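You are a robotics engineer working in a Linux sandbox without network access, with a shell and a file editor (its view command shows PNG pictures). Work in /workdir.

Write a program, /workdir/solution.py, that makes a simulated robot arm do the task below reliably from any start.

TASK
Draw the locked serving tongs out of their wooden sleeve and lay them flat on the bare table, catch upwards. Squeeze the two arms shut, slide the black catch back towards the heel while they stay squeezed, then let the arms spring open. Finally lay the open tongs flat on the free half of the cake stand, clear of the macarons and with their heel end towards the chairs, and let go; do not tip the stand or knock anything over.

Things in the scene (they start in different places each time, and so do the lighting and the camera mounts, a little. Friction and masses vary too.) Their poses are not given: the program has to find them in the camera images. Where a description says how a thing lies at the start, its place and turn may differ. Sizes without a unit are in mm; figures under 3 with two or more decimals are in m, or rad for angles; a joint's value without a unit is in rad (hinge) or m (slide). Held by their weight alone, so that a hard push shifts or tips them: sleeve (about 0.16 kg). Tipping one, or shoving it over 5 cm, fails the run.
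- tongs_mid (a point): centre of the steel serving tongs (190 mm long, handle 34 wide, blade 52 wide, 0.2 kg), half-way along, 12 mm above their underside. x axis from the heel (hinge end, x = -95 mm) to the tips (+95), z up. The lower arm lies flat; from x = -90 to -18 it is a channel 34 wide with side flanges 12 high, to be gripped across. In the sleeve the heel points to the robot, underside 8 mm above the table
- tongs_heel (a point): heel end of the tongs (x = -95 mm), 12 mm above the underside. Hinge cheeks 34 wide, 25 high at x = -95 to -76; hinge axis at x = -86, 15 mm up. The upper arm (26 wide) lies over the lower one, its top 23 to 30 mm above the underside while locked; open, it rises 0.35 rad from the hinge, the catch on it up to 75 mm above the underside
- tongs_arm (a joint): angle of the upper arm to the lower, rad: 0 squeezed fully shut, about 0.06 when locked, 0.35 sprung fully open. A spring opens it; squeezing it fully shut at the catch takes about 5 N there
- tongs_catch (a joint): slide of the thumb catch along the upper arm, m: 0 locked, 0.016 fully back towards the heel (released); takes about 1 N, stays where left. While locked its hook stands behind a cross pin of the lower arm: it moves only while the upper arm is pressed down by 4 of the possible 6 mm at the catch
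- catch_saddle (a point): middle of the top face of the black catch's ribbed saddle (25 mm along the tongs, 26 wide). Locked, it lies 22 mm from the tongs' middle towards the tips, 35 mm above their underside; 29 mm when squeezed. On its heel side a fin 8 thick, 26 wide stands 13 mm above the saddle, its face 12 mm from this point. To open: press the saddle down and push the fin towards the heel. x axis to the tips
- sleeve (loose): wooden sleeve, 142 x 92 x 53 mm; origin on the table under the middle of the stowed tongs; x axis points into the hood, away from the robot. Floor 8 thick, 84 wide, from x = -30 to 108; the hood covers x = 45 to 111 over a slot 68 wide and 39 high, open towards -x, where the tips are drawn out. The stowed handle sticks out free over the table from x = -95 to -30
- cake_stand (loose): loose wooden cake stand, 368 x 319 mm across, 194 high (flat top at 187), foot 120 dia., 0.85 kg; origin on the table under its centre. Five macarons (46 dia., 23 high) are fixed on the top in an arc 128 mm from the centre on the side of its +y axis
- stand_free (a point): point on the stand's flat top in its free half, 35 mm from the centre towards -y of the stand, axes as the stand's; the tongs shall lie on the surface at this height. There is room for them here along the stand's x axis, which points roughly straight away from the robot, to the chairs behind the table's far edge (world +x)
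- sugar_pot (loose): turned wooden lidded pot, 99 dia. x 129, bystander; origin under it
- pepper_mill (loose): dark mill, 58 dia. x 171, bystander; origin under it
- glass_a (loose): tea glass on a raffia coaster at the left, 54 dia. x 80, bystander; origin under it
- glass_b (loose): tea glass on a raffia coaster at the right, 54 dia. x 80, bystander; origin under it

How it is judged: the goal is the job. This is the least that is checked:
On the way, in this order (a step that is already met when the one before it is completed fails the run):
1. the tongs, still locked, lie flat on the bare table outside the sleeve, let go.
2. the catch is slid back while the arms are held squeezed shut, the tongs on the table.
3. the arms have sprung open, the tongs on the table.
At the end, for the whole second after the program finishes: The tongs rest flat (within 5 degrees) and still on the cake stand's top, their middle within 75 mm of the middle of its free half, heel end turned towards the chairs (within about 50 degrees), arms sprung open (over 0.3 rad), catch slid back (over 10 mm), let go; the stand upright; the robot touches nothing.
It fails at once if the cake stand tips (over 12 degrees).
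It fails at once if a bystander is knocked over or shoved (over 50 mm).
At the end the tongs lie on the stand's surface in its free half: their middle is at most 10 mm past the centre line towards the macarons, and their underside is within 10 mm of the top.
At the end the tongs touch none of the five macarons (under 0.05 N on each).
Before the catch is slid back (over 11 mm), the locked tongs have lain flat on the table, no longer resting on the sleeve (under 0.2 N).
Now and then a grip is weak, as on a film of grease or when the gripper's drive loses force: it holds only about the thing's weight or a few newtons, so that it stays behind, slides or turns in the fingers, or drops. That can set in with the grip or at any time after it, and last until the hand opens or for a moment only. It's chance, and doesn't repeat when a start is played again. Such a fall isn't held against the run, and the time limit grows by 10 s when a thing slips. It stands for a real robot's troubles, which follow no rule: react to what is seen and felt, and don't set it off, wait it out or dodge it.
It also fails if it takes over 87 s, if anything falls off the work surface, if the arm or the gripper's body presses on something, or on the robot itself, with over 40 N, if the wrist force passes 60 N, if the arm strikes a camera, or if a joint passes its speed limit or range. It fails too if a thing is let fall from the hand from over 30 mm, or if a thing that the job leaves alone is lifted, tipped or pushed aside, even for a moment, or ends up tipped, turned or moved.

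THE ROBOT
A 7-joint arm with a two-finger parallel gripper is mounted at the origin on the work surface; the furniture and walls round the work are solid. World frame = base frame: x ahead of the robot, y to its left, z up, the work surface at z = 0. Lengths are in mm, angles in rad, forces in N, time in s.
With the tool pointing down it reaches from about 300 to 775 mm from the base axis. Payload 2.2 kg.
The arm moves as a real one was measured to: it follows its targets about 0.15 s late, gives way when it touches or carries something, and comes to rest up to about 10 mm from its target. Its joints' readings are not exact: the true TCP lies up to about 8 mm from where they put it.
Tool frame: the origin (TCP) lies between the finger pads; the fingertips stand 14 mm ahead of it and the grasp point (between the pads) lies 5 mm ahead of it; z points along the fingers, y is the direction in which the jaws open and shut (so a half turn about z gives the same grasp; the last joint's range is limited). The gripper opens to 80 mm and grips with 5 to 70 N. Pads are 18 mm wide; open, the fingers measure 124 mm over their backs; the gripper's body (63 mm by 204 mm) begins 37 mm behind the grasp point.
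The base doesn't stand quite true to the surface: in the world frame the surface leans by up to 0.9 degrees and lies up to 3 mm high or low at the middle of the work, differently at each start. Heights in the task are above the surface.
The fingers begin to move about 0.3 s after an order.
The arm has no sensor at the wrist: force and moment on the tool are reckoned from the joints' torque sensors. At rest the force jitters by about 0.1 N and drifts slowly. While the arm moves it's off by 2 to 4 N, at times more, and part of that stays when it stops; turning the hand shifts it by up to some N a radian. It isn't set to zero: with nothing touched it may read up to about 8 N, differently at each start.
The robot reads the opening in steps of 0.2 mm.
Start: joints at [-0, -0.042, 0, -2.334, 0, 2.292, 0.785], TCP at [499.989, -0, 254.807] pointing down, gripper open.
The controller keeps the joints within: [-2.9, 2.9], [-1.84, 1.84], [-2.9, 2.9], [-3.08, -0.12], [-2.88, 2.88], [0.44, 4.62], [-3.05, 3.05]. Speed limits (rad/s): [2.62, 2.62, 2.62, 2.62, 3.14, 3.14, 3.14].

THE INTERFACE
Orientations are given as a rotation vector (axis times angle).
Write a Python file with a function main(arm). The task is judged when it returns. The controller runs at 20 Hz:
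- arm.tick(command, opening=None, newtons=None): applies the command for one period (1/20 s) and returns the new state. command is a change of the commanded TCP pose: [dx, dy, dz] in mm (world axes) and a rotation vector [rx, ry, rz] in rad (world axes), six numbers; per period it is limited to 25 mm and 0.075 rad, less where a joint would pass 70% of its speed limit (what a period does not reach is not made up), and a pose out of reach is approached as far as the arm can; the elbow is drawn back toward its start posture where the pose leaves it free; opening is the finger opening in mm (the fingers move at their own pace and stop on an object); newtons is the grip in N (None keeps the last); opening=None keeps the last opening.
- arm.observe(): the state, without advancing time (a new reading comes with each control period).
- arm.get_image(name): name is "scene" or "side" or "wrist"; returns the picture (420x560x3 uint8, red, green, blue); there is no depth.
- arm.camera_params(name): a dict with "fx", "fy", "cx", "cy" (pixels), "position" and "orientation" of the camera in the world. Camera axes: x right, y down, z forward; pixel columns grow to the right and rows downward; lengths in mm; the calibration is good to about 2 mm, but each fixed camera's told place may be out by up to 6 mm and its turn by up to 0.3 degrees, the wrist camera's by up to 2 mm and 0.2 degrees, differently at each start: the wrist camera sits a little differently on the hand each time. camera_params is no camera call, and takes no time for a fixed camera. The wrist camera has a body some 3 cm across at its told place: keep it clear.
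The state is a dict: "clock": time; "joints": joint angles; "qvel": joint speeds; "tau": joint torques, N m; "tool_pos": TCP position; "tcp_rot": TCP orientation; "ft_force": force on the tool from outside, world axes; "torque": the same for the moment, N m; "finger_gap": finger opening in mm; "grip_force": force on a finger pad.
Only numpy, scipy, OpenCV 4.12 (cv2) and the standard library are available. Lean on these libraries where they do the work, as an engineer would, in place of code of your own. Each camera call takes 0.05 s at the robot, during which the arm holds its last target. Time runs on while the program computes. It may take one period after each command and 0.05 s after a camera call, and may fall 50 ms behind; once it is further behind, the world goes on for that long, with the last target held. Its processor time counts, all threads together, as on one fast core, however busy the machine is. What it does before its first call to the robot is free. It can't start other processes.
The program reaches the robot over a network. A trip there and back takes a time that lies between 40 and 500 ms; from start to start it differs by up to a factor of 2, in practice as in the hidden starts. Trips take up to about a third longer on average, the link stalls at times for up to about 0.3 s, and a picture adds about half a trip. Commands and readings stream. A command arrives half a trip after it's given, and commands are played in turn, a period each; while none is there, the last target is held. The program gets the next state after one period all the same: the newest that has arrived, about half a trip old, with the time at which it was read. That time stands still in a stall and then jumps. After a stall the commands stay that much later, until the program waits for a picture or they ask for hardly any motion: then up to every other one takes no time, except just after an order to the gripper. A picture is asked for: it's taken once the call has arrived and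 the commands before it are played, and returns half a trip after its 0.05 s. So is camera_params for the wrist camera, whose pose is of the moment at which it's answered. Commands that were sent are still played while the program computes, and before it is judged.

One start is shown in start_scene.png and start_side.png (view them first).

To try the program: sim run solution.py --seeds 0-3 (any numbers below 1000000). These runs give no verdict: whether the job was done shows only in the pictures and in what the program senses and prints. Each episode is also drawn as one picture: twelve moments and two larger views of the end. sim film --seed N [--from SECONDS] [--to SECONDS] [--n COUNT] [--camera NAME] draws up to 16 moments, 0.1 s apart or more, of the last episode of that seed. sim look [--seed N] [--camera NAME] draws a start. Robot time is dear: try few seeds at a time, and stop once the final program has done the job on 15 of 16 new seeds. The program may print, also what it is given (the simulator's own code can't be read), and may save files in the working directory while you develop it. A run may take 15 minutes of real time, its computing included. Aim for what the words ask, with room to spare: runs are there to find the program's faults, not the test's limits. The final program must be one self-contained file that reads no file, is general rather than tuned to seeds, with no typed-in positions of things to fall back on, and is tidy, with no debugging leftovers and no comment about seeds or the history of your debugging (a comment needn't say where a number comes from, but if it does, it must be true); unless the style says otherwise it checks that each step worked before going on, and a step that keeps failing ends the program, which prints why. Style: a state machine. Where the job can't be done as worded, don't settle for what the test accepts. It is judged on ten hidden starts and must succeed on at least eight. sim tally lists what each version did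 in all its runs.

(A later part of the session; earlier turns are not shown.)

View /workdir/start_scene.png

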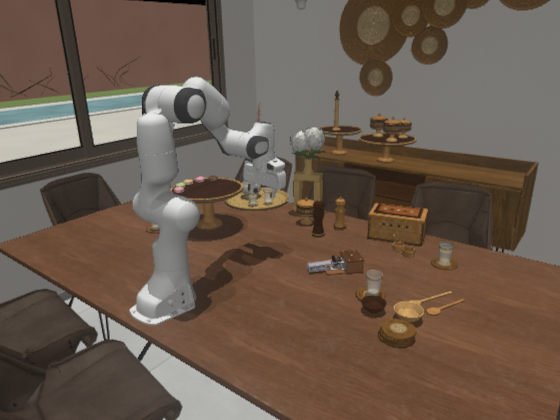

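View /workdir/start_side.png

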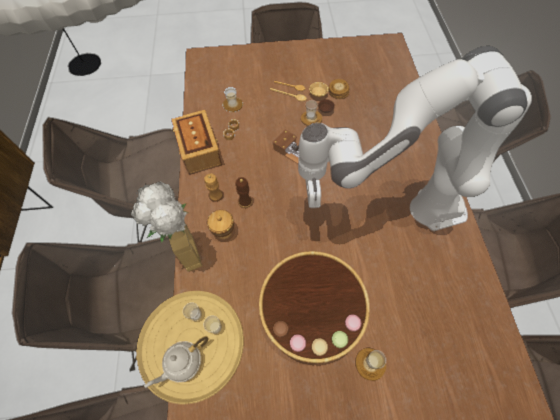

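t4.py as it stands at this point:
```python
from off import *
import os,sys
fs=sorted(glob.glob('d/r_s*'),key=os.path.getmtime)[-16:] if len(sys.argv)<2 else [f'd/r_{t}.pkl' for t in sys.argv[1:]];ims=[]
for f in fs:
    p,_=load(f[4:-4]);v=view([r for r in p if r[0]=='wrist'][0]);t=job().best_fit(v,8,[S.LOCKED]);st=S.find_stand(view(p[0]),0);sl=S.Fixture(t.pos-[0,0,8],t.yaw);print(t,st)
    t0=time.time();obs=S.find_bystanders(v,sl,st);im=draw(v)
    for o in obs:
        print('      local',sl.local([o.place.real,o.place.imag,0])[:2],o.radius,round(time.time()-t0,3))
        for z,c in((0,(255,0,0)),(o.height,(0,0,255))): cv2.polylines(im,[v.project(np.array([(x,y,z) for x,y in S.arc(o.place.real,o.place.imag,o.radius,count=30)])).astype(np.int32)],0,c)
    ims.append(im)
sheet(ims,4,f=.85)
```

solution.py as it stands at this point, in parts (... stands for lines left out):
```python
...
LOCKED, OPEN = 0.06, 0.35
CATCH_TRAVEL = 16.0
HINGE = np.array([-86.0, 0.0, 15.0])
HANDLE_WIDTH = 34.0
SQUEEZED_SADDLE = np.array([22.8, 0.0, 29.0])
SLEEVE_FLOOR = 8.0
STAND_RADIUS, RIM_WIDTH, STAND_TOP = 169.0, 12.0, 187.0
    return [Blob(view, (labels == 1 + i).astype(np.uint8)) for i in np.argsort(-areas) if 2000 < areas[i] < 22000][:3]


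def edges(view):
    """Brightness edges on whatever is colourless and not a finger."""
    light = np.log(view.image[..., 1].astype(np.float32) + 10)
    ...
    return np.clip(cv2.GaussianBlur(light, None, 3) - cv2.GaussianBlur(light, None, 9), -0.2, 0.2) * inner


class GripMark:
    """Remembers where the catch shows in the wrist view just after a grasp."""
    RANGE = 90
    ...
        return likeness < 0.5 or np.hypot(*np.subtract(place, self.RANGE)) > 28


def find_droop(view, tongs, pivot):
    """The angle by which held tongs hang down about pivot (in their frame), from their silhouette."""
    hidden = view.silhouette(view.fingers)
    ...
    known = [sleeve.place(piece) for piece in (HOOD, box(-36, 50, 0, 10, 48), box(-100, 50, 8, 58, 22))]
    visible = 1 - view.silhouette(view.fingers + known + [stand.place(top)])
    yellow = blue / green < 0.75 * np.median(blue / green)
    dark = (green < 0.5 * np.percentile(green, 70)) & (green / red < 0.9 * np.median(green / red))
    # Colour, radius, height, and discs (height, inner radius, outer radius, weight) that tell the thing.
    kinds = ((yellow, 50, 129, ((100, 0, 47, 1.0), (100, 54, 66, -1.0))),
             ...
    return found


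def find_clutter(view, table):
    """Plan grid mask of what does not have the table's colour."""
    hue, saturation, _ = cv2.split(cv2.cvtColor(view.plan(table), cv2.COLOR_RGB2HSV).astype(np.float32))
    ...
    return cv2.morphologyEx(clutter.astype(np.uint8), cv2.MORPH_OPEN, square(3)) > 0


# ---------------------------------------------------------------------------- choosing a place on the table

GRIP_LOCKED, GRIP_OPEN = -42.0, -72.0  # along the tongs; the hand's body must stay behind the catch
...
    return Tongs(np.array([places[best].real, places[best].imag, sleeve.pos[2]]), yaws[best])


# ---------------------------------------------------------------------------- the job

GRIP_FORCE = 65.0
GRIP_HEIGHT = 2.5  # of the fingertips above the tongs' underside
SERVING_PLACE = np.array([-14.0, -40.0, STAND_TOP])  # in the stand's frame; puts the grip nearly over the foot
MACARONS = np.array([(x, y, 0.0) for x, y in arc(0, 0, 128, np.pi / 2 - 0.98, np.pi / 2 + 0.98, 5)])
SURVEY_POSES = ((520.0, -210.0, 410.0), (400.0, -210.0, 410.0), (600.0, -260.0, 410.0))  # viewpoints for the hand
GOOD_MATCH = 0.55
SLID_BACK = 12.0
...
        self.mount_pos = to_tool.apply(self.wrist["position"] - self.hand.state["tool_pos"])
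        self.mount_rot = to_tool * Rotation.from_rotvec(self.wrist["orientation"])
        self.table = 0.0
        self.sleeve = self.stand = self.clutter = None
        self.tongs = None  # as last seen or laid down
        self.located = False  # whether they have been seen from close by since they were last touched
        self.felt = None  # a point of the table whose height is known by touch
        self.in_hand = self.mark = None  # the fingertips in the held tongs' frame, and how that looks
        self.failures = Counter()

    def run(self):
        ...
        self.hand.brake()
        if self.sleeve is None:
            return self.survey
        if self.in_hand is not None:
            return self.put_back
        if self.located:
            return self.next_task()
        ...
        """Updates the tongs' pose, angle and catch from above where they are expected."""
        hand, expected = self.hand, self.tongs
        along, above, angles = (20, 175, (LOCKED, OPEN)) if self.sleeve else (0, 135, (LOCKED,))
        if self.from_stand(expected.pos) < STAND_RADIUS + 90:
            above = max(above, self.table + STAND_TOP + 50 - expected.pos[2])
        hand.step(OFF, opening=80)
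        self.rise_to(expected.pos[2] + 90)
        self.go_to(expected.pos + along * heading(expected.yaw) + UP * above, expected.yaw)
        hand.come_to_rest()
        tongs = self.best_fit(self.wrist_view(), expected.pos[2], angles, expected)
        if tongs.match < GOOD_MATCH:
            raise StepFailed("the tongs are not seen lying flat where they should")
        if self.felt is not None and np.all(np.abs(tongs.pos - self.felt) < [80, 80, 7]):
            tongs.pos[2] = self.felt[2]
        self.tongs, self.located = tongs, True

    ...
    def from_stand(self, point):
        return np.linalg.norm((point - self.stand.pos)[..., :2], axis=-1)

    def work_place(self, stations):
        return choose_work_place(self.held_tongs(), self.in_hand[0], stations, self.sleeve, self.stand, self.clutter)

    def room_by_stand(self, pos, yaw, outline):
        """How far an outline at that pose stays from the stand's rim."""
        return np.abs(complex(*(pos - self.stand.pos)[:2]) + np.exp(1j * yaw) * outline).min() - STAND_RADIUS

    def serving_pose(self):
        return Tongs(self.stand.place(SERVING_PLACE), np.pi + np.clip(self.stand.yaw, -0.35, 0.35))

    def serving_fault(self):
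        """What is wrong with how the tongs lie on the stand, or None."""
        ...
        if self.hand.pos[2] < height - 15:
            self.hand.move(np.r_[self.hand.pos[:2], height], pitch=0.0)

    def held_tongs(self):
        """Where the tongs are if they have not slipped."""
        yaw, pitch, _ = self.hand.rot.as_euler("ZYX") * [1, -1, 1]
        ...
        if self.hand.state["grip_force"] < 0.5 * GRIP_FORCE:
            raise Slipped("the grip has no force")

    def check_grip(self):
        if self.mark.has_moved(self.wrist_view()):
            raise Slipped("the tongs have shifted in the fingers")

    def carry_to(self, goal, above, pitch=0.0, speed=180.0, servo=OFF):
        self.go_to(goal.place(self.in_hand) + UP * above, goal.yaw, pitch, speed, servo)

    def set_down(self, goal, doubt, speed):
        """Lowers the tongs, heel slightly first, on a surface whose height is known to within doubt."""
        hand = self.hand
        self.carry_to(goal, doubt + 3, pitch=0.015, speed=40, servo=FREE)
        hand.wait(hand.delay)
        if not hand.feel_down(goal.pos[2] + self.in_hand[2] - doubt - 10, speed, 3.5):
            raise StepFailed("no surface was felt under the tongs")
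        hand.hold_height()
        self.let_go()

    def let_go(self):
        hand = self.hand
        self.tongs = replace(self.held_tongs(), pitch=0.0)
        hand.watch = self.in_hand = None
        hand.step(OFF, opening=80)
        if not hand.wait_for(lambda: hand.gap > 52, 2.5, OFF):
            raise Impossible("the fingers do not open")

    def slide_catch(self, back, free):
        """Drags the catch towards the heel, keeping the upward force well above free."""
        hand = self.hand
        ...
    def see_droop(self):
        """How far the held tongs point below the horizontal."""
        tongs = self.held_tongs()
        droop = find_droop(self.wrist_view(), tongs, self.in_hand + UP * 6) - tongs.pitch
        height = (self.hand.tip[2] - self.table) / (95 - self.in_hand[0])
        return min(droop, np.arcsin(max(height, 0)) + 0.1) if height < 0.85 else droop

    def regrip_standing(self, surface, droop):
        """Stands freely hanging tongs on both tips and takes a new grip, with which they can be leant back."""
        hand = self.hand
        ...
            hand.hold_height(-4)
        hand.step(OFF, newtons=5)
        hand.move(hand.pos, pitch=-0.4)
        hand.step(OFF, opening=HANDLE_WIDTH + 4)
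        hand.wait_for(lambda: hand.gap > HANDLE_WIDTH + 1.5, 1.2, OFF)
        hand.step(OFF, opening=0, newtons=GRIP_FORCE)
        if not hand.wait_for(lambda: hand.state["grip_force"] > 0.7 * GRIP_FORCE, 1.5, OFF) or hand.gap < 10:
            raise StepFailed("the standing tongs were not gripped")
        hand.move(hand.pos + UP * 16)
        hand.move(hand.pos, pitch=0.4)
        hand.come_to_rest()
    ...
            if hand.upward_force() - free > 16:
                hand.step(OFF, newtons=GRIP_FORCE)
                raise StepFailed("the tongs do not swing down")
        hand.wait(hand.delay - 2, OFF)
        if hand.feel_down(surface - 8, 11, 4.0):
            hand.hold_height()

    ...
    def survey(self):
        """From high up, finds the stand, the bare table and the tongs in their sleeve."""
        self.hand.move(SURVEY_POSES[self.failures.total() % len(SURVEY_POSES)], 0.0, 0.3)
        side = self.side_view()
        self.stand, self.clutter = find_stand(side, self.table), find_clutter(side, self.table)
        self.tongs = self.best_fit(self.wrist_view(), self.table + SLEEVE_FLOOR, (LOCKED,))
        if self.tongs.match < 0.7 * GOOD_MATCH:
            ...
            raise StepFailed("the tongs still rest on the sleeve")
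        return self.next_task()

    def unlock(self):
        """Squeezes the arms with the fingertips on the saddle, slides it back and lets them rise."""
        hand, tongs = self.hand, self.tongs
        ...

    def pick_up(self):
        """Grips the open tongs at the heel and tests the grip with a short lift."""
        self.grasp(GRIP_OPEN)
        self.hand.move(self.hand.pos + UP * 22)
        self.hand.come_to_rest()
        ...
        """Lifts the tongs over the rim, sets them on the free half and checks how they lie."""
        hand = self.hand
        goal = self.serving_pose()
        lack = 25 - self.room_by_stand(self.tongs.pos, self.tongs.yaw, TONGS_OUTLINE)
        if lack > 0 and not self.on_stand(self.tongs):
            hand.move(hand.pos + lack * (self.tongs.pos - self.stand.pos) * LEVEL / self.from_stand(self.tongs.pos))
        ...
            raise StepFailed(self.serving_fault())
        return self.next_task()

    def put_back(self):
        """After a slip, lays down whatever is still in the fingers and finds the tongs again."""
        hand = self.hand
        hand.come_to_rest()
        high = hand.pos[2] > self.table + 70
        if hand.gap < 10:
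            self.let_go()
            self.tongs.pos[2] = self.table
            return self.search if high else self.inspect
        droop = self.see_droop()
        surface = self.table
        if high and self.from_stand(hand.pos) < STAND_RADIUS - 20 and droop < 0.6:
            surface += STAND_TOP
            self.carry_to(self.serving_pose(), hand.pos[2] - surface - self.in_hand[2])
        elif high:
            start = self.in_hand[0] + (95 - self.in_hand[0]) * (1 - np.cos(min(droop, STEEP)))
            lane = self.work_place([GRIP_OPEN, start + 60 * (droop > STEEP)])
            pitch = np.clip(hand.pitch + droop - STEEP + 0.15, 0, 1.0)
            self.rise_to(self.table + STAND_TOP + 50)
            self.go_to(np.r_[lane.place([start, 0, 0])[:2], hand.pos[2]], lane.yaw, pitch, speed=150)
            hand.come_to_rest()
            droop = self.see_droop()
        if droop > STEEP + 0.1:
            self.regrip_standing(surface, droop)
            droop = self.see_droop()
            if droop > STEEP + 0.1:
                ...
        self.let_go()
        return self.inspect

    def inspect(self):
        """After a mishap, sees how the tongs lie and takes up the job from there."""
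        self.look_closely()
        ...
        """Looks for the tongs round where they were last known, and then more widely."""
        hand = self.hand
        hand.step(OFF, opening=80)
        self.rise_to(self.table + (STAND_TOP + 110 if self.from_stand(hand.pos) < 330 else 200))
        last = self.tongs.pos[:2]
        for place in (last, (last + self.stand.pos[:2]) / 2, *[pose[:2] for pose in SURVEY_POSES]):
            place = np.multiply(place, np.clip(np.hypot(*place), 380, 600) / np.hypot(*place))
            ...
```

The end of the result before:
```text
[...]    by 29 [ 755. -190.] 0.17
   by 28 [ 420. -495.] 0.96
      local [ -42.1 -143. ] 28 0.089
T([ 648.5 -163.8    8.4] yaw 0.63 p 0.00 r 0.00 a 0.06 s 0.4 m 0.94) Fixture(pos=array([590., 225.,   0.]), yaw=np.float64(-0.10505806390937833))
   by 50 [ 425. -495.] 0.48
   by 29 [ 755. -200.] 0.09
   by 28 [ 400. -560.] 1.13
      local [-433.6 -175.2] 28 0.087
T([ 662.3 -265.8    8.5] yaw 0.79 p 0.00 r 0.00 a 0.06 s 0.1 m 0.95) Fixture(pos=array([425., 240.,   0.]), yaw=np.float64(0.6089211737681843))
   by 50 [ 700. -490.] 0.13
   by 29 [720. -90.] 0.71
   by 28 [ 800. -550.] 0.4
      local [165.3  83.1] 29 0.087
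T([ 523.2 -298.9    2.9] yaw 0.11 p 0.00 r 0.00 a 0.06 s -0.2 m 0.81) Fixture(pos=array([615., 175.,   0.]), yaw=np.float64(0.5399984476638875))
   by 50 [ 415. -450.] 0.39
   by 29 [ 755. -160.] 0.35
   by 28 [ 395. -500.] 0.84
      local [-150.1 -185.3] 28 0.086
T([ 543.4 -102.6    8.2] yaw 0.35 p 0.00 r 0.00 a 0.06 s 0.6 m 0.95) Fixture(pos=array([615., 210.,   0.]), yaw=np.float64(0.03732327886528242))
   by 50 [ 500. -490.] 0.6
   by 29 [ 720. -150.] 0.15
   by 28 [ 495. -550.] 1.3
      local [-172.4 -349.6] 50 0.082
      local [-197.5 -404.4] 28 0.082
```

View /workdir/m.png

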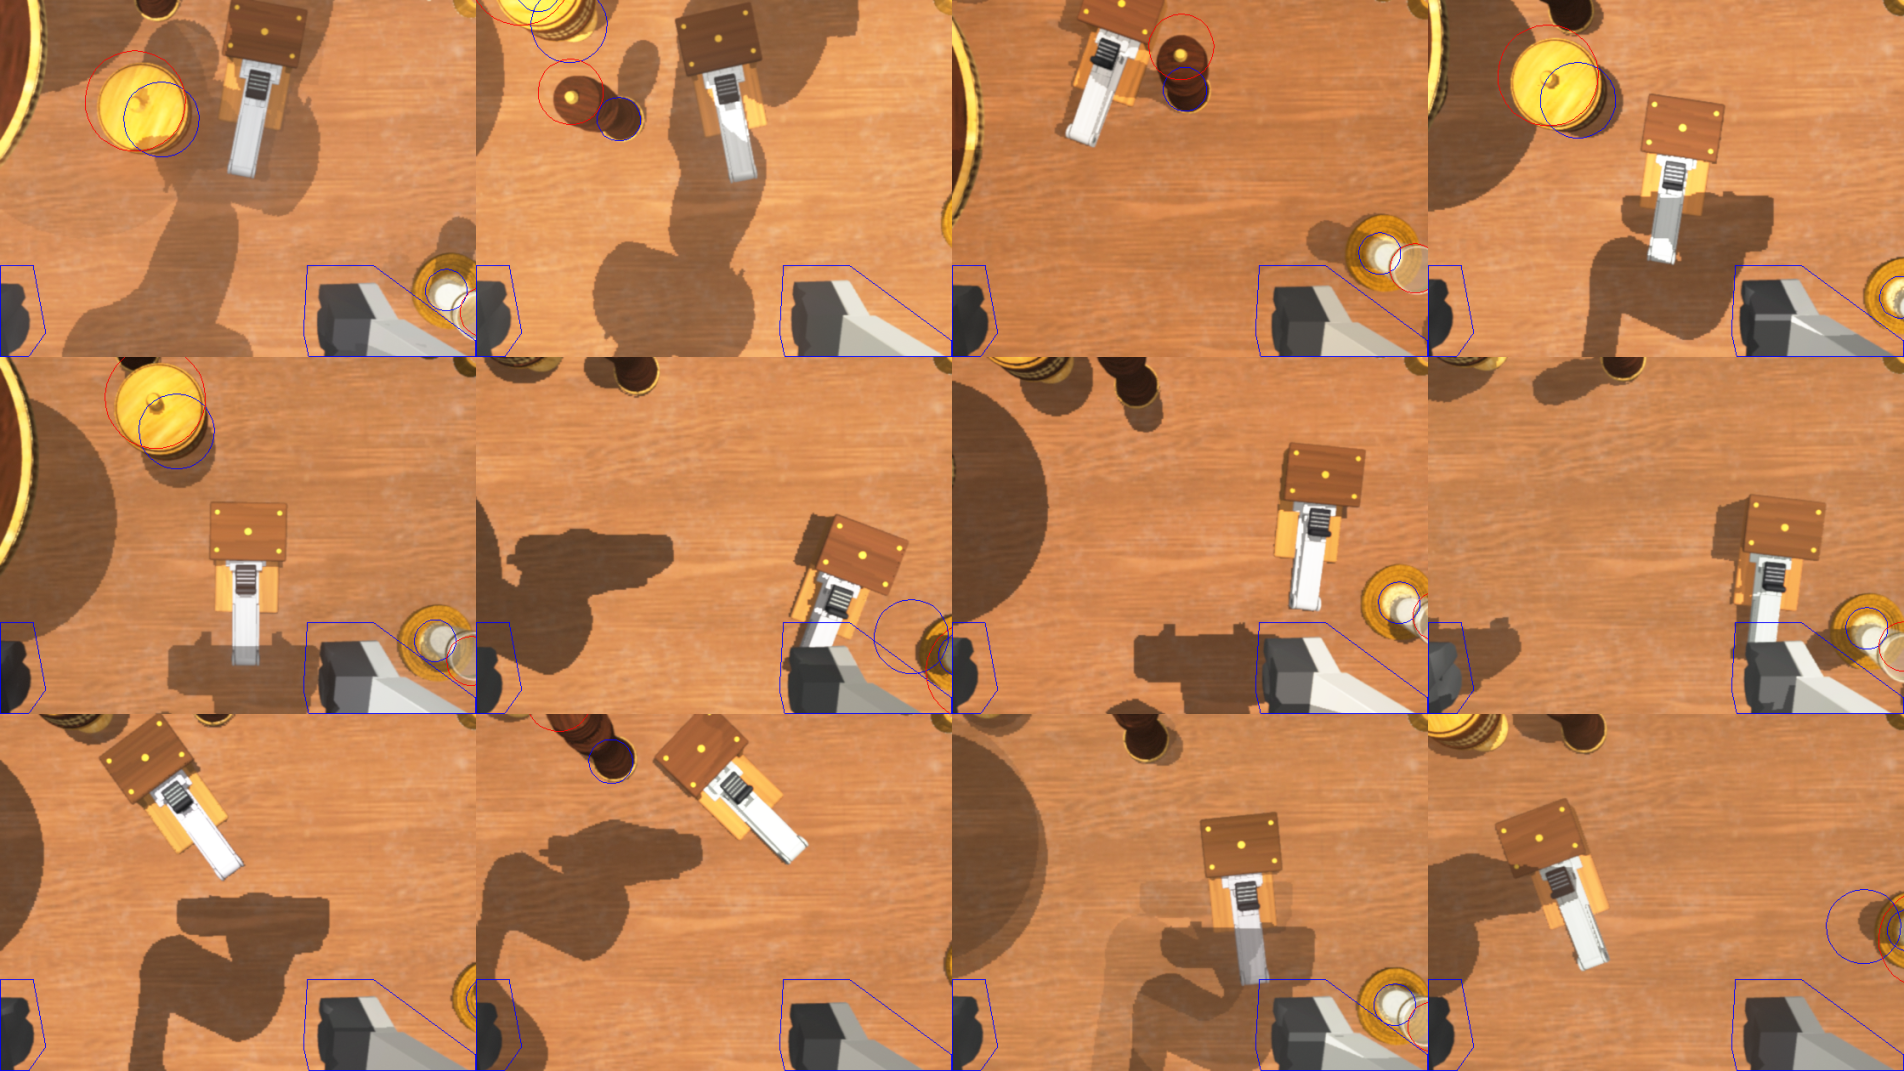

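```bash
cd /workdir; python3 - <<'E'
s=open('solution.py').read()
def rep(a,b):
    global s
    assert s.count(a)==1,(s.count(a),a)
    s=s.replace(a,b)
def between(a,b,new):
    global s
    i=s.index(a);j=s.index(b,i);s=s[:i]+new+s[j:]
between("    dark = (green < 0.5 *","def find_clutter(",'''    dark = (green < 0.65 * np.percentile(green, 70)) & (green / red < 0.93 * np.median(green / red))
    # Colour, radius, height, least score, and the rings (height, radii, weight) that add up to the score.
    pot = yellow, 50, 129, 0.7, ((100, 0, 47, 1.0), (100, 54, 66, -1.0))
    mill = dark, 29, 171, 0.55, ((8, 0, 25, 0.4), (70, 0, 18, 0.2), (145, 0, 22, 0.4), (8, 32, 42, -0.3))
    glass = yellow, 28, 82, 0.6, ((3, 30, 45, 1.3), (3, 0, 16, -0.5), (3, 54, 66, -1.0))
    radius = PLAN_CELL * np.hypot(*(np.indices((29, 29)) - 14))
    found = []
    for colour, size, height, least, rings in (pot, mill, glass):
        layers = np.dstack([colour * visible, visible]).astype(np.float32)
        plans = {level: view.plan(sleeve.pos[2] + level, layers) for level in {ring[0] for ring in rings}}
        score = 0.0
        for level, inner, outer, weight in rings:
            ring = (radius >= inner) & (radius <= outer)
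            shares = cv2.filter2D(plans[level], -1, ring / ring.sum())
            score = score + weight * shares[..., 0] / np.maximum(shares[..., 1], 0.4)
        peaks = (score > least) & (score == ndimage.maximum_filter(score, 21))
        print("   by", size, PLAN_XY[peaks].tolist(), score[peaks] * 100, round(float(score.max()), 2))  #DEV
        found += [Obstacle(complex(*place), size, height) for place in PLAN_XY[peaks]]
    return found


''')
between("# ---------------------------------------------------------------------------- choosing a place","# ---------------------------------------------------------------------------- the job",'''# ---------------------------------------------------------------------------- planning
# Places and outlines seen from above are complex numbers x + iy.

# Where the fingertips go in the tongs' frame, the hand's turn against the tongs, and the width held.
Grip = namedtuple("Grip", "along height turn width")
HANDLE_GRIP = Grip(-42.0, 2.5, 0.0, 34.0)
HEEL_GRIP = Grip(-72.0, 2.5, 0.0, 34.0)  # keeps the hand's body behind the catch of the open tongs
FIN_GRIPS = [Grip(4.7, 38.5, turn, 8.0) for turn in (-np.pi / 2, np.pi / 2)]  # the hand's body lies along the tongs

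TONGS_OUTLINE = np.array([x + 1j * y for x in (-95, -50, 0, 50, 95) for y in (-26, 26)])
HAND_OUTLINE = np.array([x + 1j * y for x in (-32, 32) for y in (-102, -68, -34, 0, 34, 68, 102)]
                        + [102j, -102j, 80 - 5j, 80 - 35j])


def flat(pos):
    return complex(pos[0], pos[1])


def hand_outline(grip):
    """The outline of the hand's body and camera in the frame of the tongs."""
    return grip.along + HAND_OUTLINE * np.exp(1j * grip.turn)


def room(obstacles, places, yaws, outline):
    """How far an outline stays from the nearest obstacle, for each of the poses."""
    points = np.asarray(places)[..., None] + np.exp(1j * np.asarray(yaws))[..., None] * outline
    return np.min([np.abs(points - thing.place).min(axis=-1) - thing.radius for thing in obstacles], axis=0)


def choose_draw_grip(tongs, distance, obstacles):
    """The handle if the hand has room beside it while drawing the tongs that far, or else the roomiest grip."""
    way = flat(tongs.pos) - np.exp(1j * tongs.yaw) * np.linspace(-10, distance, 8)

    def room_for(grip):
        turn = wrap(tongs.yaw + grip.turn - middle_yaw(*tongs.pos[:2]))
        return room(obstacles, way, tongs.yaw, hand_outline(grip)).min() if abs(turn) < 2.7 else -np.inf

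    print("   rooms", [round(room_for(g)) if room_for(g) > -999 else None for g in [HANDLE_GRIP] + FIN_GRIPS])  #DEV
    return HANDLE_GRIP if room_for(HANDLE_GRIP) > 25 else max([HANDLE_GRIP] + FIN_GRIPS, key=room_for)


def choose_work_place(start, grip, stations, sleeve, obstacles, clutter, retreats):
    """A pose for the tongs on bare table, with room for the hand at the stations along them.

    It is turned well towards the final pose and is reached freely from start, after
    backing off by one of the retreats. Returns the pose and that retreat.
    """
    local = sleeve.local(np.c_[PLAN_XY.reshape(-1, 2), np.zeros(clutter.size)]).reshape(*clutter.shape, 3)

    def sleeve_area(x0, margin=0):
        return (local[..., 0] > x0 - margin) & (local[..., 0] < 112 + margin) & (np.abs(local[..., 1]) < 47 + margin)

    def distances(blocked):
        return ndimage.distance_transform_edt(~blocked) * PLAN_CELL

    def crowding(free, places, yaws, outline, wanted):
        cells = (places[..., None] + np.exp(1j * yaws[..., None]) * outline - flat(PLAN_CORNER)) / PLAN_CELL
        nearest = ndimage.map_coordinates(free, [cells.real, cells.imag], order=0).min(axis=-1)
        return (np.maximum(wanted - nearest, 0) ** 2
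                + 8 * np.maximum(wanted - room(obstacles, places, yaws, outline), 0) ** 2)

    x, y, yaws = np.meshgrid(np.arange(260, 620, 25.0), np.arange(-460, 140, 25.0), np.arange(0.1, 3.3, 0.3))
    places, turns, yaws = (x + 1j * y).ravel(), (yaws - middle_yaw(x, y)).ravel(), yaws.ravel()
    reach = np.abs(places + np.outer(stations, np.exp(1j * yaws)))
    possible = (reach.min(axis=0) > 350) & (reach.max(axis=0) < 620) & (turns > 0.5) & (turns + max(grip.turn, 0) < 2.5)
    places, yaws = places[possible], yaws[possible]

    clutter = clutter & ~sleeve_area(-100, 15)
    off_clutter, off_hood, off_sleeve = (distances(clutter | sleeve_area(x0)) for x0 in (np.inf, 44, -30))
    cost = (4 * crowding(off_sleeve, places, yaws, TONGS_OUTLINE, 60)
            + 2 * crowding(off_hood, places, yaws, np.add.outer(stations, HAND_OUTLINE).ravel(), 55)
            + 60 * (np.pi - yaws) + 0.2 * np.abs(places - obstacles[0].place) + 0.2 * np.abs(places - flat(start.pos)))
    shortlist = np.argsort(cost)[:250]
    places, yaws, cost = places[shortlist], yaws[shortlist], cost[shortlist]

    def way_cost(retreat):
        held = flat(start.place([grip.along - retreat, 0, 0]))
        share = np.linspace(0, 0.92, 12)[:, None]
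        way_yaws = (hand_yaw(start.yaw + grip.turn, start.pos) - grip.turn) * (1 - share) + yaws * share
        way = held + share * (places + grip.along * np.exp(1j * yaws) - held) - grip.along * np.exp(1j * way_yaws)
        return (3 * retreat + 1e6 * (retreat > 0 and abs(held) < 350)
                + (crowding(off_hood, way, way_yaws, TONGS_OUTLINE, 25)
                   + crowding(off_clutter, way, way_yaws, hand_outline(grip), 35)).sum(axis=0))

    totals = np.array([cost + way_cost(retreat) for retreat in retreats])
    retreat, best = np.unravel_index(totals.argmin(), totals.shape)
    print("   plan", retreats[retreat], round(totals.min()), round(cost[best]))  #DEV
    return Tongs(np.array([places[best].real, places[best].imag, sleeve.pos[2]]), yaws[best]), retreats[retreat]


''')
rep("GRIP_HEIGHT = 2.5  # of the fingertips above the tongs' underside\n","")
rep("HANDLE_WIDTH = 34.0\n","")
rep("((520.0, -210.0, 410.0), (400.0, -210.0, 410.0), (600.0, -260.0, 410.0))","((490.0, -250.0, 490.0), (400.0, -180.0, 450.0), (590.0, -230.0, 450.0))")
rep("        self.sleeve = self.stand = self.clutter = None\n","        self.sleeve = self.stand = self.clutter = None\n        self.obstacles = []  # the stand, then the bystanders\n")
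rep("        self.in_hand = self.mark = None  # the fingertips in the held tongs' frame, and how that looks\n","        self.grip = self.mark = None  # how the tongs are held, and how that looks\n")
rep("        if self.in_hand is not None:\n","        if self.grip:\n")
rep('''        if self.from_stand(expected.pos) < STAND_RADIUS + 90:
            above = max(above, self.table + STAND_TOP + 50 - expected.pos[2])
''','''        above = max(above, self.clear_height(expected.pos, 105) - expected.pos[2])
''')
between("    def work_place(","    def serving_pose(",'''    def work_place(self, stations, retreats=(0,)):
        return choose_work_place(self.held_tongs(), self.grip, stations, self.sleeve, self.obstacles, self.clutter,
                                 retreats)

    def clear_height(self, pos, reach):
        """A height above every obstacle within reach of pos."""
        heights = [thing.height + 20 for thing in self.obstacles if abs(thing.place - flat(pos)) < thing.radius + reach]
        return self.table + max(heights, default=0)

''')
rep('''        return Tongs(self.stand.place(SERVING_PLACE), np.pi + np.clip(self.stand.yaw, -0.35, 0.35))
''','''        goal = Tongs(self.stand.place(SERVING_PLACE), np.pi + np.clip(self.stand.yaw, -0.35, 0.35))
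        too_far = np.clip(abs(flat(goal.place([HEEL_GRIP.along, 0, 0]))) - 750, 0, 22)
        return replace(goal, pos=goal.place([too_far, 0, 0]))
''')
between("    def held_tongs(","    def check_grip(",'''    def in_hand(self):
        """The fingertips in the frame of the held tongs."""
        return np.array([self.grip.along, 0, self.grip.height])

    def held_tongs(self):
        """Where the tongs are if they have not slipped."""
        rot = self.hand.rot * attitude(self.grip.turn, roll=np.pi)
        yaw, pitch, _ = rot.as_euler("ZYX") * [1, -1, 1]
        return replace(self.tongs, pos=self.hand.tip - rot.apply(self.in_hand()), yaw=yaw, pitch=pitch)

    def grasp(self, grip):
        """Takes that grip on the tongs and starts watching it."""
        hand, tongs = self.hand, self.tongs
        target = tongs.place([grip.along, 0, grip.height])
        if not self.on_stand(tongs) and room(self.obstacles, flat(tongs.pos), tongs.yaw, hand_outline(grip)) < -5:
            raise Impossible("the hand cannot get at the tongs without knocking something")
        self.located = False
        hand.step(OFF, opening=grip.width + (16 if grip.turn else 30))
        if grip.turn:
            self.go_to(np.r_[target[:2], max(hand.pos[2], self.clear_height(target, 130) - 40)], tongs.yaw + grip.turn)
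        self.go_to(target + UP * 75, tongs.yaw + grip.turn)
        hand.move(target + UP * 14, speed=55, servo=LEVEL)
        if grip.turn:
            hand.wait(hand.delay, LEVEL)
        if hand.feel_down(target[2], 22, 6.0):
            hand.hold_height(1.5)
            if hand.pos[2] > target[2] + 8:
                raise StepFailed("the fingers met something on their way down")
        hand.wait_for(lambda: np.abs(hand.pos - hand.tip).max() < 1.5, 1.5)
        self.grip = grip._replace(height=grip.height + hand.tip[2] - target[2])
        self.close()
        print("   grasped", hand.tip - target, hand.gap, hand.state["grip_force"])  #DEV
        hand.watch = self.feel_grip
        self.feel_grip()
        self.mark = GripMark(self.wrist_view(), self.held_tongs(), whole=bool(grip.turn))

    def close(self):
        hand = self.hand
        hand.step(OFF, opening=0, newtons=GRIP_FORCE)
        hand.wait_for(lambda: hand.state["grip_force"] > 0.7 * GRIP_FORCE or hand.gap < self.grip.width / 2, 1.8, OFF)
        hand.wait(2, OFF)

    def feel_grip(self):
        if abs(self.hand.gap - self.grip.width) > 3:
            raise Slipped(f"the fingers stand {self.hand.gap:.0f} mm apart instead of {self.grip.width:.0f}")
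        if self.hand.state["grip_force"] < 0.5 * GRIP_FORCE:
            raise Slipped(f"the grip's force is only {self.hand.state['grip_force']:.0f} N")

''')
rep("self.go_to(goal.place(self.in_hand) + UP * above, goal.yaw, pitch, speed, servo)","self.go_to(goal.place(self.in_hand()) + UP * above, goal.yaw + self.grip.turn, pitch, speed, servo)")
rep("pitch=0.015, speed=40","pitch=0.015 * np.cos(self.grip.turn), speed=40")
between("    def let_go(","    def slide_catch(",'''    def let_go(self):
        hand, clear = self.hand, self.grip.width + (10 if self.grip.turn else 18)
        self.tongs = replace(self.held_tongs(), pitch=0.0)
        hand.watch = self.grip = None
        hand.step(OFF, opening=clear + 8)
        if not hand.wait_for(lambda: hand.gap > clear, 2.5, OFF):
            raise Impossible("the fingers do not open")

''')
rep("self.in_hand + UP * 6","self.in_hand() + UP * 6")
s=s.replace("self.in_hand[0]","self.grip.along").replace("self.in_hand[2]","self.grip.height")
between("        hand.step(OFF, opening=HANDLE_WIDTH + 4)","        hand.move(hand.pos + UP * 16)",'''        hand.step(OFF, opening=self.grip.width + 4)
        hand.wait_for(lambda: hand.gap > self.grip.width + 1.5, 1.2, OFF)
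        self.close()
        self.feel_grip()
''')
rep('''        hand.wait(hand.delay - 2, OFF)
        if hand.feel_down(surface - 8, 11, 4.0):
            hand.hold_height()
''','''        hand.wait(hand.delay - 2, OFF)
''')
between("        side = self.side_view()\n","    def unlock(",'''        side, view = self.side_view(), self.wrist_view()
        self.stand, self.clutter = find_stand(side, self.table), find_clutter(side, self.table)
        self.tongs = rough = self.best_fit(view, self.table + SLEEVE_FLOOR, (LOCKED,))
        print("  ", self.stand, rough)  #DEV
        if rough.match < 0.7 * GOOD_MATCH:
            raise StepFailed("the tongs are not to be seen")
        bystanders = find_bystanders(view, Fixture(rough.pos * LEVEL, rough.yaw), self.stand)
        self.obstacles = [Obstacle(flat(self.stand.pos), STAND_RADIUS, STAND_TOP + 25)] + bystanders
        self.look_closely()
        # The far view's error at the tongs is its error at their neighbours too.
        self.obstacles[1:] = [thing._replace(place=thing.place + flat(self.tongs.pos - rough.pos))
                              for thing in bystanders]
        self.sleeve = Fixture(self.tongs.pos - UP * SLEEVE_FLOOR, self.tongs.yaw)
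        self.table = self.stand.pos[2] = self.sleeve.pos[2]
        return self.draw_out

    def draw_out(self):
        """Grips the tongs, takes their weight off the sleeve and pulls the tips out of the hood."""
        hand = self.hand
        distance = max(self.sleeve.local(self.tongs.place([95, 0, 0]))[0] - HOOD[:, 0].min() + 24, 0)
        self.grasp(choose_draw_grip(self.tongs, distance, self.obstacles))
        hand.move(hand.pos + UP * 6)
        hand.move(hand.pos - heading(self.sleeve.yaw) * distance - UP, speed=45, servo=FREE)
        hand.come_to_rest()
        self.check_grip()
        return self.lay_on_table

    def lay_on_table(self):
        """Carries the locked tongs low to a free place, turning them most of the way round."""
        hand = self.hand
        goal, retreat = self.work_place([HEEL_GRIP.along, SQUEEZED_SADDLE[0]], (0, 50, 100))
        print("   goal", goal)  #DEV
        hand.move(np.r_[(hand.pos - heading(self.sleeve.yaw) * retreat)[:2], self.table + 28 + self.grip.height])
        self.carry_to(goal, 28)
        self.check_grip()
        self.set_down(goal, 7, 11)
        self.look_closely()
        if self.on_sleeve(self.tongs):
            raise StepFailed("the tongs still rest on the sleeve")
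        return self.next_task()

''')
rep("self.grasp(GRIP_OPEN)","self.grasp(HEEL_GRIP)")
rep("self.room_by_stand(self.tongs.pos, self.tongs.yaw, TONGS_OUTLINE)","room(self.obstacles[:1], flat(self.tongs.pos), self.tongs.yaw, TONGS_OUTLINE)")
between("    def put_back(","    def inspect(",'''    def put_back(self):
        """After a slip, lays down whatever is still in the fingers."""
        hand = self.hand
        hand.come_to_rest()
        high = hand.pos[2] - self.grip.height > self.table + 70
        if hand.gap < self.grip.width / 3:
            self.let_go()
            self.tongs.pos[2] = self.table
            return self.search if high else self.inspect
        surface = self.table
        if not self.grip.turn:
            droop = self.see_droop()
            if high and self.from_stand(hand.pos) < STAND_RADIUS - 20 and droop < 0.6:
                surface += STAND_TOP
                self.carry_to(self.serving_pose(), hand.pos[2] - surface - self.grip.height)
            elif high:
                droop = self.bring_over_table(droop)
            self.swing_down(surface, droop)
        if hand.feel_down(surface + self.grip.height - 10, 12, 4.0):
            hand.hold_height()
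        self.let_go()
        return self.inspect

''')
rep("    def regrip_standing(",'''    def bring_over_table(self, droop):
        """Takes hanging tongs to a free lane of the table and leans them back; returns their new droop."""
        hand = self.hand
        start = self.grip.along + (95 - self.grip.along) * (1 - np.cos(min(droop, STEEP)))
        lane, _ = self.work_place([HEEL_GRIP.along, start + 60 * (droop > STEEP)])
        pitch = np.clip(hand.pitch + droop - STEEP + 0.15, 0, 1.0)
        self.rise_to(self.table + STAND_TOP + 50)
        self.go_to(np.r_[lane.place([start, 0, 0])[:2], hand.pos[2]], lane.yaw, pitch, speed=150)
        hand.come_to_rest()
        droop = self.see_droop()
        if droop > STEEP + 0.1:
            self.regrip_standing(droop)
            droop = self.see_droop()
        if droop > STEEP + 0.1:
            raise StepFailed("the tongs still hang upright")
        return droop

    def regrip_standing(''')
rep("def regrip_standing(self, surface, droop):","def regrip_standing(self, droop):")
rep("hanging = surface + 95 - self.grip.along","hanging = self.table + 95 - self.grip.along")
rep('''        self.rise_to(self.table + (STAND_TOP + 110 if self.from_stand(hand.pos) < 330 else 200))
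''','''        self.rise_to(max(self.clear_height(hand.pos, 200) + 60, self.table + 200))
''')
between("class GripMark:","def find_droop(",'''class GripMark:
    """Remembers where the catch, or the whole tongs, show in the wrist view just after a grasp."""
    RANGE = 90

    def __init__(self, view, tongs, whole):
        self.box = cv2.boundingRect(view.silhouette(tongs.pieces()[0 if whole else -2:]))
        self.look = outline_edges if whole else shading_edges
        x, y, width, height = self.box
        self.pattern = self.look(view)[y:y + height, x:x + width]

    def has_moved(self, view):
        x, y, width, height = self.box
        area = np.pad(self.look(view), self.RANGE)[y:y + height + 2 * self.RANGE, x:x + width + 2 * self.RANGE]
        _, likeness, _, place = cv2.minMaxLoc(cv2.matchTemplate(area, self.pattern, cv2.TM_CCORR_NORMED))
        print("   mark", round(likeness, 2), np.subtract(place, self.RANGE))  #DEV
        return likeness < 0.5 or np.hypot(*np.subtract(place, self.RANGE)) > 28


''')
between("def edges(view):","class GripMark:",'''def band_pass(image):
    return cv2.GaussianBlur(image, None, 3) - cv2.GaussianBlur(image, None, 9)


def shading_edges(view):
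    """Brightness edges on whatever is colourless and not a finger."""
    inner = cv2.erode(colourless(view.image), square(9)) > view.silhouette(view.fingers)
    return np.clip(band_pass(np.log(view.image[..., 1].astype(np.float32) + 10)), -0.2, 0.2) * inner


def outline_edges(view):
    """The border of whatever is colourless and not a finger."""
    return band_pass(colourless(view.image).astype(np.float32)) * (view.silhouette(view.fingers) == 0)


''')
rep('''        hand.step(OFF, opening=80)
        self.rise_to(expected.pos[2] + 90)
''','''        self.rise_to(max(expected.pos[2] + 90, self.clear_height(hand.pos, 115) - 40))
        hand.step(OFF, opening=80)
''')
rep('''            raise StepFailed("the tongs are not seen lying flat where they should")
''','''            raise StepFailed("the tongs are not seen lying flat where they should")
        print("  ", tongs, "moved", tongs.pos - expected.pos)  #DEV
''')
open('solution.py','w').write(s)
E
awk 'length>120' solution.py; grep -n "in_hand\b[^(]\|HANDLE_WIDTH\|GRIP_OPEN\|GRIP_LOCKED" solution.py
cat >> t4.py <<'E'
for f in fs:
    p,_=load(f[4:-4]);v=view([r for r in p if r[0]=='wrist'][0]);t=job().best_fit(v,8,[S.LOCKED]);st=S.find_stand(view(p[0]),0);sl=S.Fixture(t.pos-[0,0,8],t.yaw)
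    import io,contextlib
    with contextlib.redirect_stdout(io.StringIO()): obs=[S.Obstacle(S.flat(st.pos),169,212)]+S.find_bystanders(v,sl,st)
    g=S.choose_draw_grip(t,75,obs);t0=time.time();print(S.choose_work_place(S.replace(t,pos=t.place([-75,0,0])),g,[-72,23],sl,obs,S.find_clutter(view(p[0]),0),(0,50,100)),g.turn,round(time.time()-t0,2))
E
python3 t4.py | grep -v local
```

```text
T([ 644.1 -248.2    8.1] yaw 6.08 p 0.00 r 0.00 a 0.06 s 0.1 m 0.97) Fixture(pos=array([675., 115.,   0.]), yaw=np.float64(-0.11359859035050879))
   by 50 [[625.0, -125.0]] [98.5] 0.99
   by 29 [] [] 0.34
   by 28 [[395.0, -505.0]] [90.1] 0.9
T([ 638.7 -246.1    8.4] yaw 0.18 p 0.00 r 0.00 a 0.06 s 0.1 m 0.97) Fixture(pos=array([585., 275.,   0.]), yaw=np.float64(0.0854508377142833))
   by 50 [] [] 0.62
   by 29 [[625.0, -100.0]] [83.5] 0.84
   by 28 [[490.0, -570.0], [795.0, 5.0]] [ 68.3 105.1] 1.05
T([ 683.7 -119.2    6.6] yaw 5.91 p 0.00 r 0.00 a 0.06 s 0.4 m 0.95) Fixture(pos=array([600., 135.,   0.]), yaw=np.float64(0.004226763926488797))
   by 50 [] [] 0.46
   by 29 [[665.0, -220.0]] [83.9] 0.84
   by 28 [[385.0, -455.0], [445.0, -480.0]] [60.8 96.9] 0.97
T([ 531.3 -233.5    6.6] yaw 6.12 p 0.00 r 0.00 a 0.06 s 1.3 m 0.67) Fixture(pos=array([675., 135.,   0.]), yaw=np.float64(0.2760922473102263))
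   by 50 [[650.0, -110.0]] [98.5] 0.99
   by 29 [] [] 0.22
   by 28 [[385.0, -540.0]] [130.] 1.3
T([ 476.9 -235.9    7.4] yaw 6.27 p 0.00 r 0.00 a 0.06 s 0.0 m 0.93) Fixture(pos=array([625., 115.,   0.]), yaw=np.float64(-0.29434437956655235))
   by 50 [[685.0, -145.0]] [99.4] 0.99
   by 29 [] [] 0.21
   by 28 [[405.0, -490.0]] [88.1] 0.88
T([ 448.3 -376.6   -1.8] yaw 5.93 p 0.00 r 0.00 a 0.06 s 2.4 m 0.77) Fixture(pos=array([495., 185.,   0.]), yaw=np.float64(0.354909833184867))
   by 50 [] [] 0.64
   by 29 [] [] 0.31
   by 28 [[385.0, -555.0], [385.0, -550.0]] [130. 130.] 1.3
T([ 545.1 -382.4    5. ] yaw 6.17 p 0.00 r 0.00 a 0.06 s 0.4 m 0.95) Fixture(pos=array([635., 155.,   0.]), yaw=np.float64(-0.25235750285655345))
   by 50 [] [] 0.52
   by 29 [] [] 0.35
   by 28 [[455.0, -505.0], [810.0, 5.0]] [102.2  69.2] 1.02
T([ 477.7 -357.5    7.3] yaw 6.17 p 0.00 r 0.00 a 0.06 s 0.0 m 0.95) Fixture(pos=array([575., 330.,   0.]), yaw=np.float64(0.2519038661609314))
   by 50 [] [] 0.49
   by 29 [] [] 0.28
   by 28 [[420.0, -495.0]] [96.4] 0.96
T([ 648.5 -163.8    8.4] yaw 0.63 p 0.00 r 0.00 a 0.06 s 0.4 m 0.94) Fixture(pos=array([590., 225.,   0.]), yaw=np.float64(-0.10505806390937833))
   by 50 [] [] 0.48
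   by 29 [] [] 0.14
   by 28 [[400.0, -560.0], [405.0, -560.0]] [112.8 112.8] 1.13
T([ 662.3 -265.8    8.5] yaw 0.79 p 0.00 r 0.00 a 0.06 s 0.1 m 0.95) Fixture(pos=array([425., 240.,   0.]), yaw=np.float64(0.6089211737681843))
   by 50 [] [] 0.13
   by 29 [[720.0, -95.0]] [84.] 0.84
   by 28 [] [] 0.4
T([ 523.2 -298.9    2.9] yaw 0.11 p 0.00 r 0.00 a 0.06 s -0.2 m 0.81) Fixture(pos=array([615., 175.,   0.]), yaw=np.float64(0.5399984476638875))
   by 50 [] [] 0.39
   by 29 [] [] 0.52
   by 28 [[395.0, -500.0]] [83.7] 0.84
T([ 543.4 -102.6    8.2] yaw 0.35 p 0.00 r 0.00 a 0.06 s 0.6 m 0.95) Fixture(pos=array([615., 210.,   0.]), yaw=np.float64(0.03732327886528242))
   by 50 [] [] 0.6
   by 29 [] [] 0.27
   by 28 [[495.0, -550.0], [800.0, 60.0]] [130.   97.5] 1.3
   rooms [-35, 35, -13]
   plan 0 336 311
(T([ 260.  -310.     0.1] yaw 1.00 p 0.00 r 0.00 a 0.06 s 0.0 m 0.00), 0) -1.5707963267948966 0.03
   rooms [17, 85, 37]
   plan 0 209 200
(T([ 360.  -285.     0.4] yaw 2.50 p 0.00 r 0.00 a 0.06 s 0.0 m 0.00), 0) -1.5707963267948966 0.03
   rooms [-62, -6, -5]
   plan 0 38863 335
(T([ 260.  -285.    -1.4] yaw 0.70 p 0.00 r 0.00 a 0.06 s 0.0 m 0.00), 0) 1.5707963267948966 0.03
   rooms [54, 60, 27]
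   plan 0 129 129
(T([ 360.  -135.    -1.4] yaw 2.80 p 0.00 r 0.00 a 0.06 s 0.0 m 0.00), 0) 0.0 0.03
   rooms [120, 59, 59]
   plan 0 164 164
(T([ 285.  -260.    -0.6] yaw 2.50 p 0.00 r 0.00 a 0.06 s 0.0 m 0.00), 0) 0.0 0.03
   rooms [55, 77, 125]
   plan 0 164 157
(T([ 310.  -210.    -9.8] yaw 2.50 p 0.00 r 0.00 a 0.06 s 0.0 m 0.00), 0) 0.0 0.03
   rooms [2, 24, 72]
   plan 0 237 237
(T([ 385. -160.   -3.] yaw 1.30 p 0.00 r 0.00 a 0.06 s 0.0 m 0.00), 0) 1.5707963267948966 0.03
   rooms [13, 35, 83]
   plan 0 234 234
(T([435.  -35.   -0.7] yaw 1.60 p 0.00 r 0.00 a 0.06 s 0.0 m 0.00), 0) 1.5707963267948966 0.02
   rooms [137, 155, 130]
   plan 0 136 136
(T([ 485.  -235.     0.4] yaw 2.80 p 0.00 r 0.00 a 0.06 s 0.0 m 0.00), 0) 0.0 0.03
   rooms [113, 37, 37]
   plan 0 158 158
(T([ 385.  -185.     0.5] yaw 2.80 p 0.00 r 0.00 a 0.06 s 0.0 m 0.00), 0) 0.0 0.03
   rooms [55, 86, 125]
   plan 100 468 157
(T([ 360.  -160.    -5.1] yaw 2.50 p 0.00 r 0.00 a 0.06 s 0.0 m 0.00), 100) 0.0 0.03
   rooms [72, 75, 57]
   plan 0 199 192
(T([ 460.  -285.     0.2] yaw 2.20 p 0.00 r 0.00 a 0.06 s 0.0 m 0.00), 0) 0.0 0.03
```

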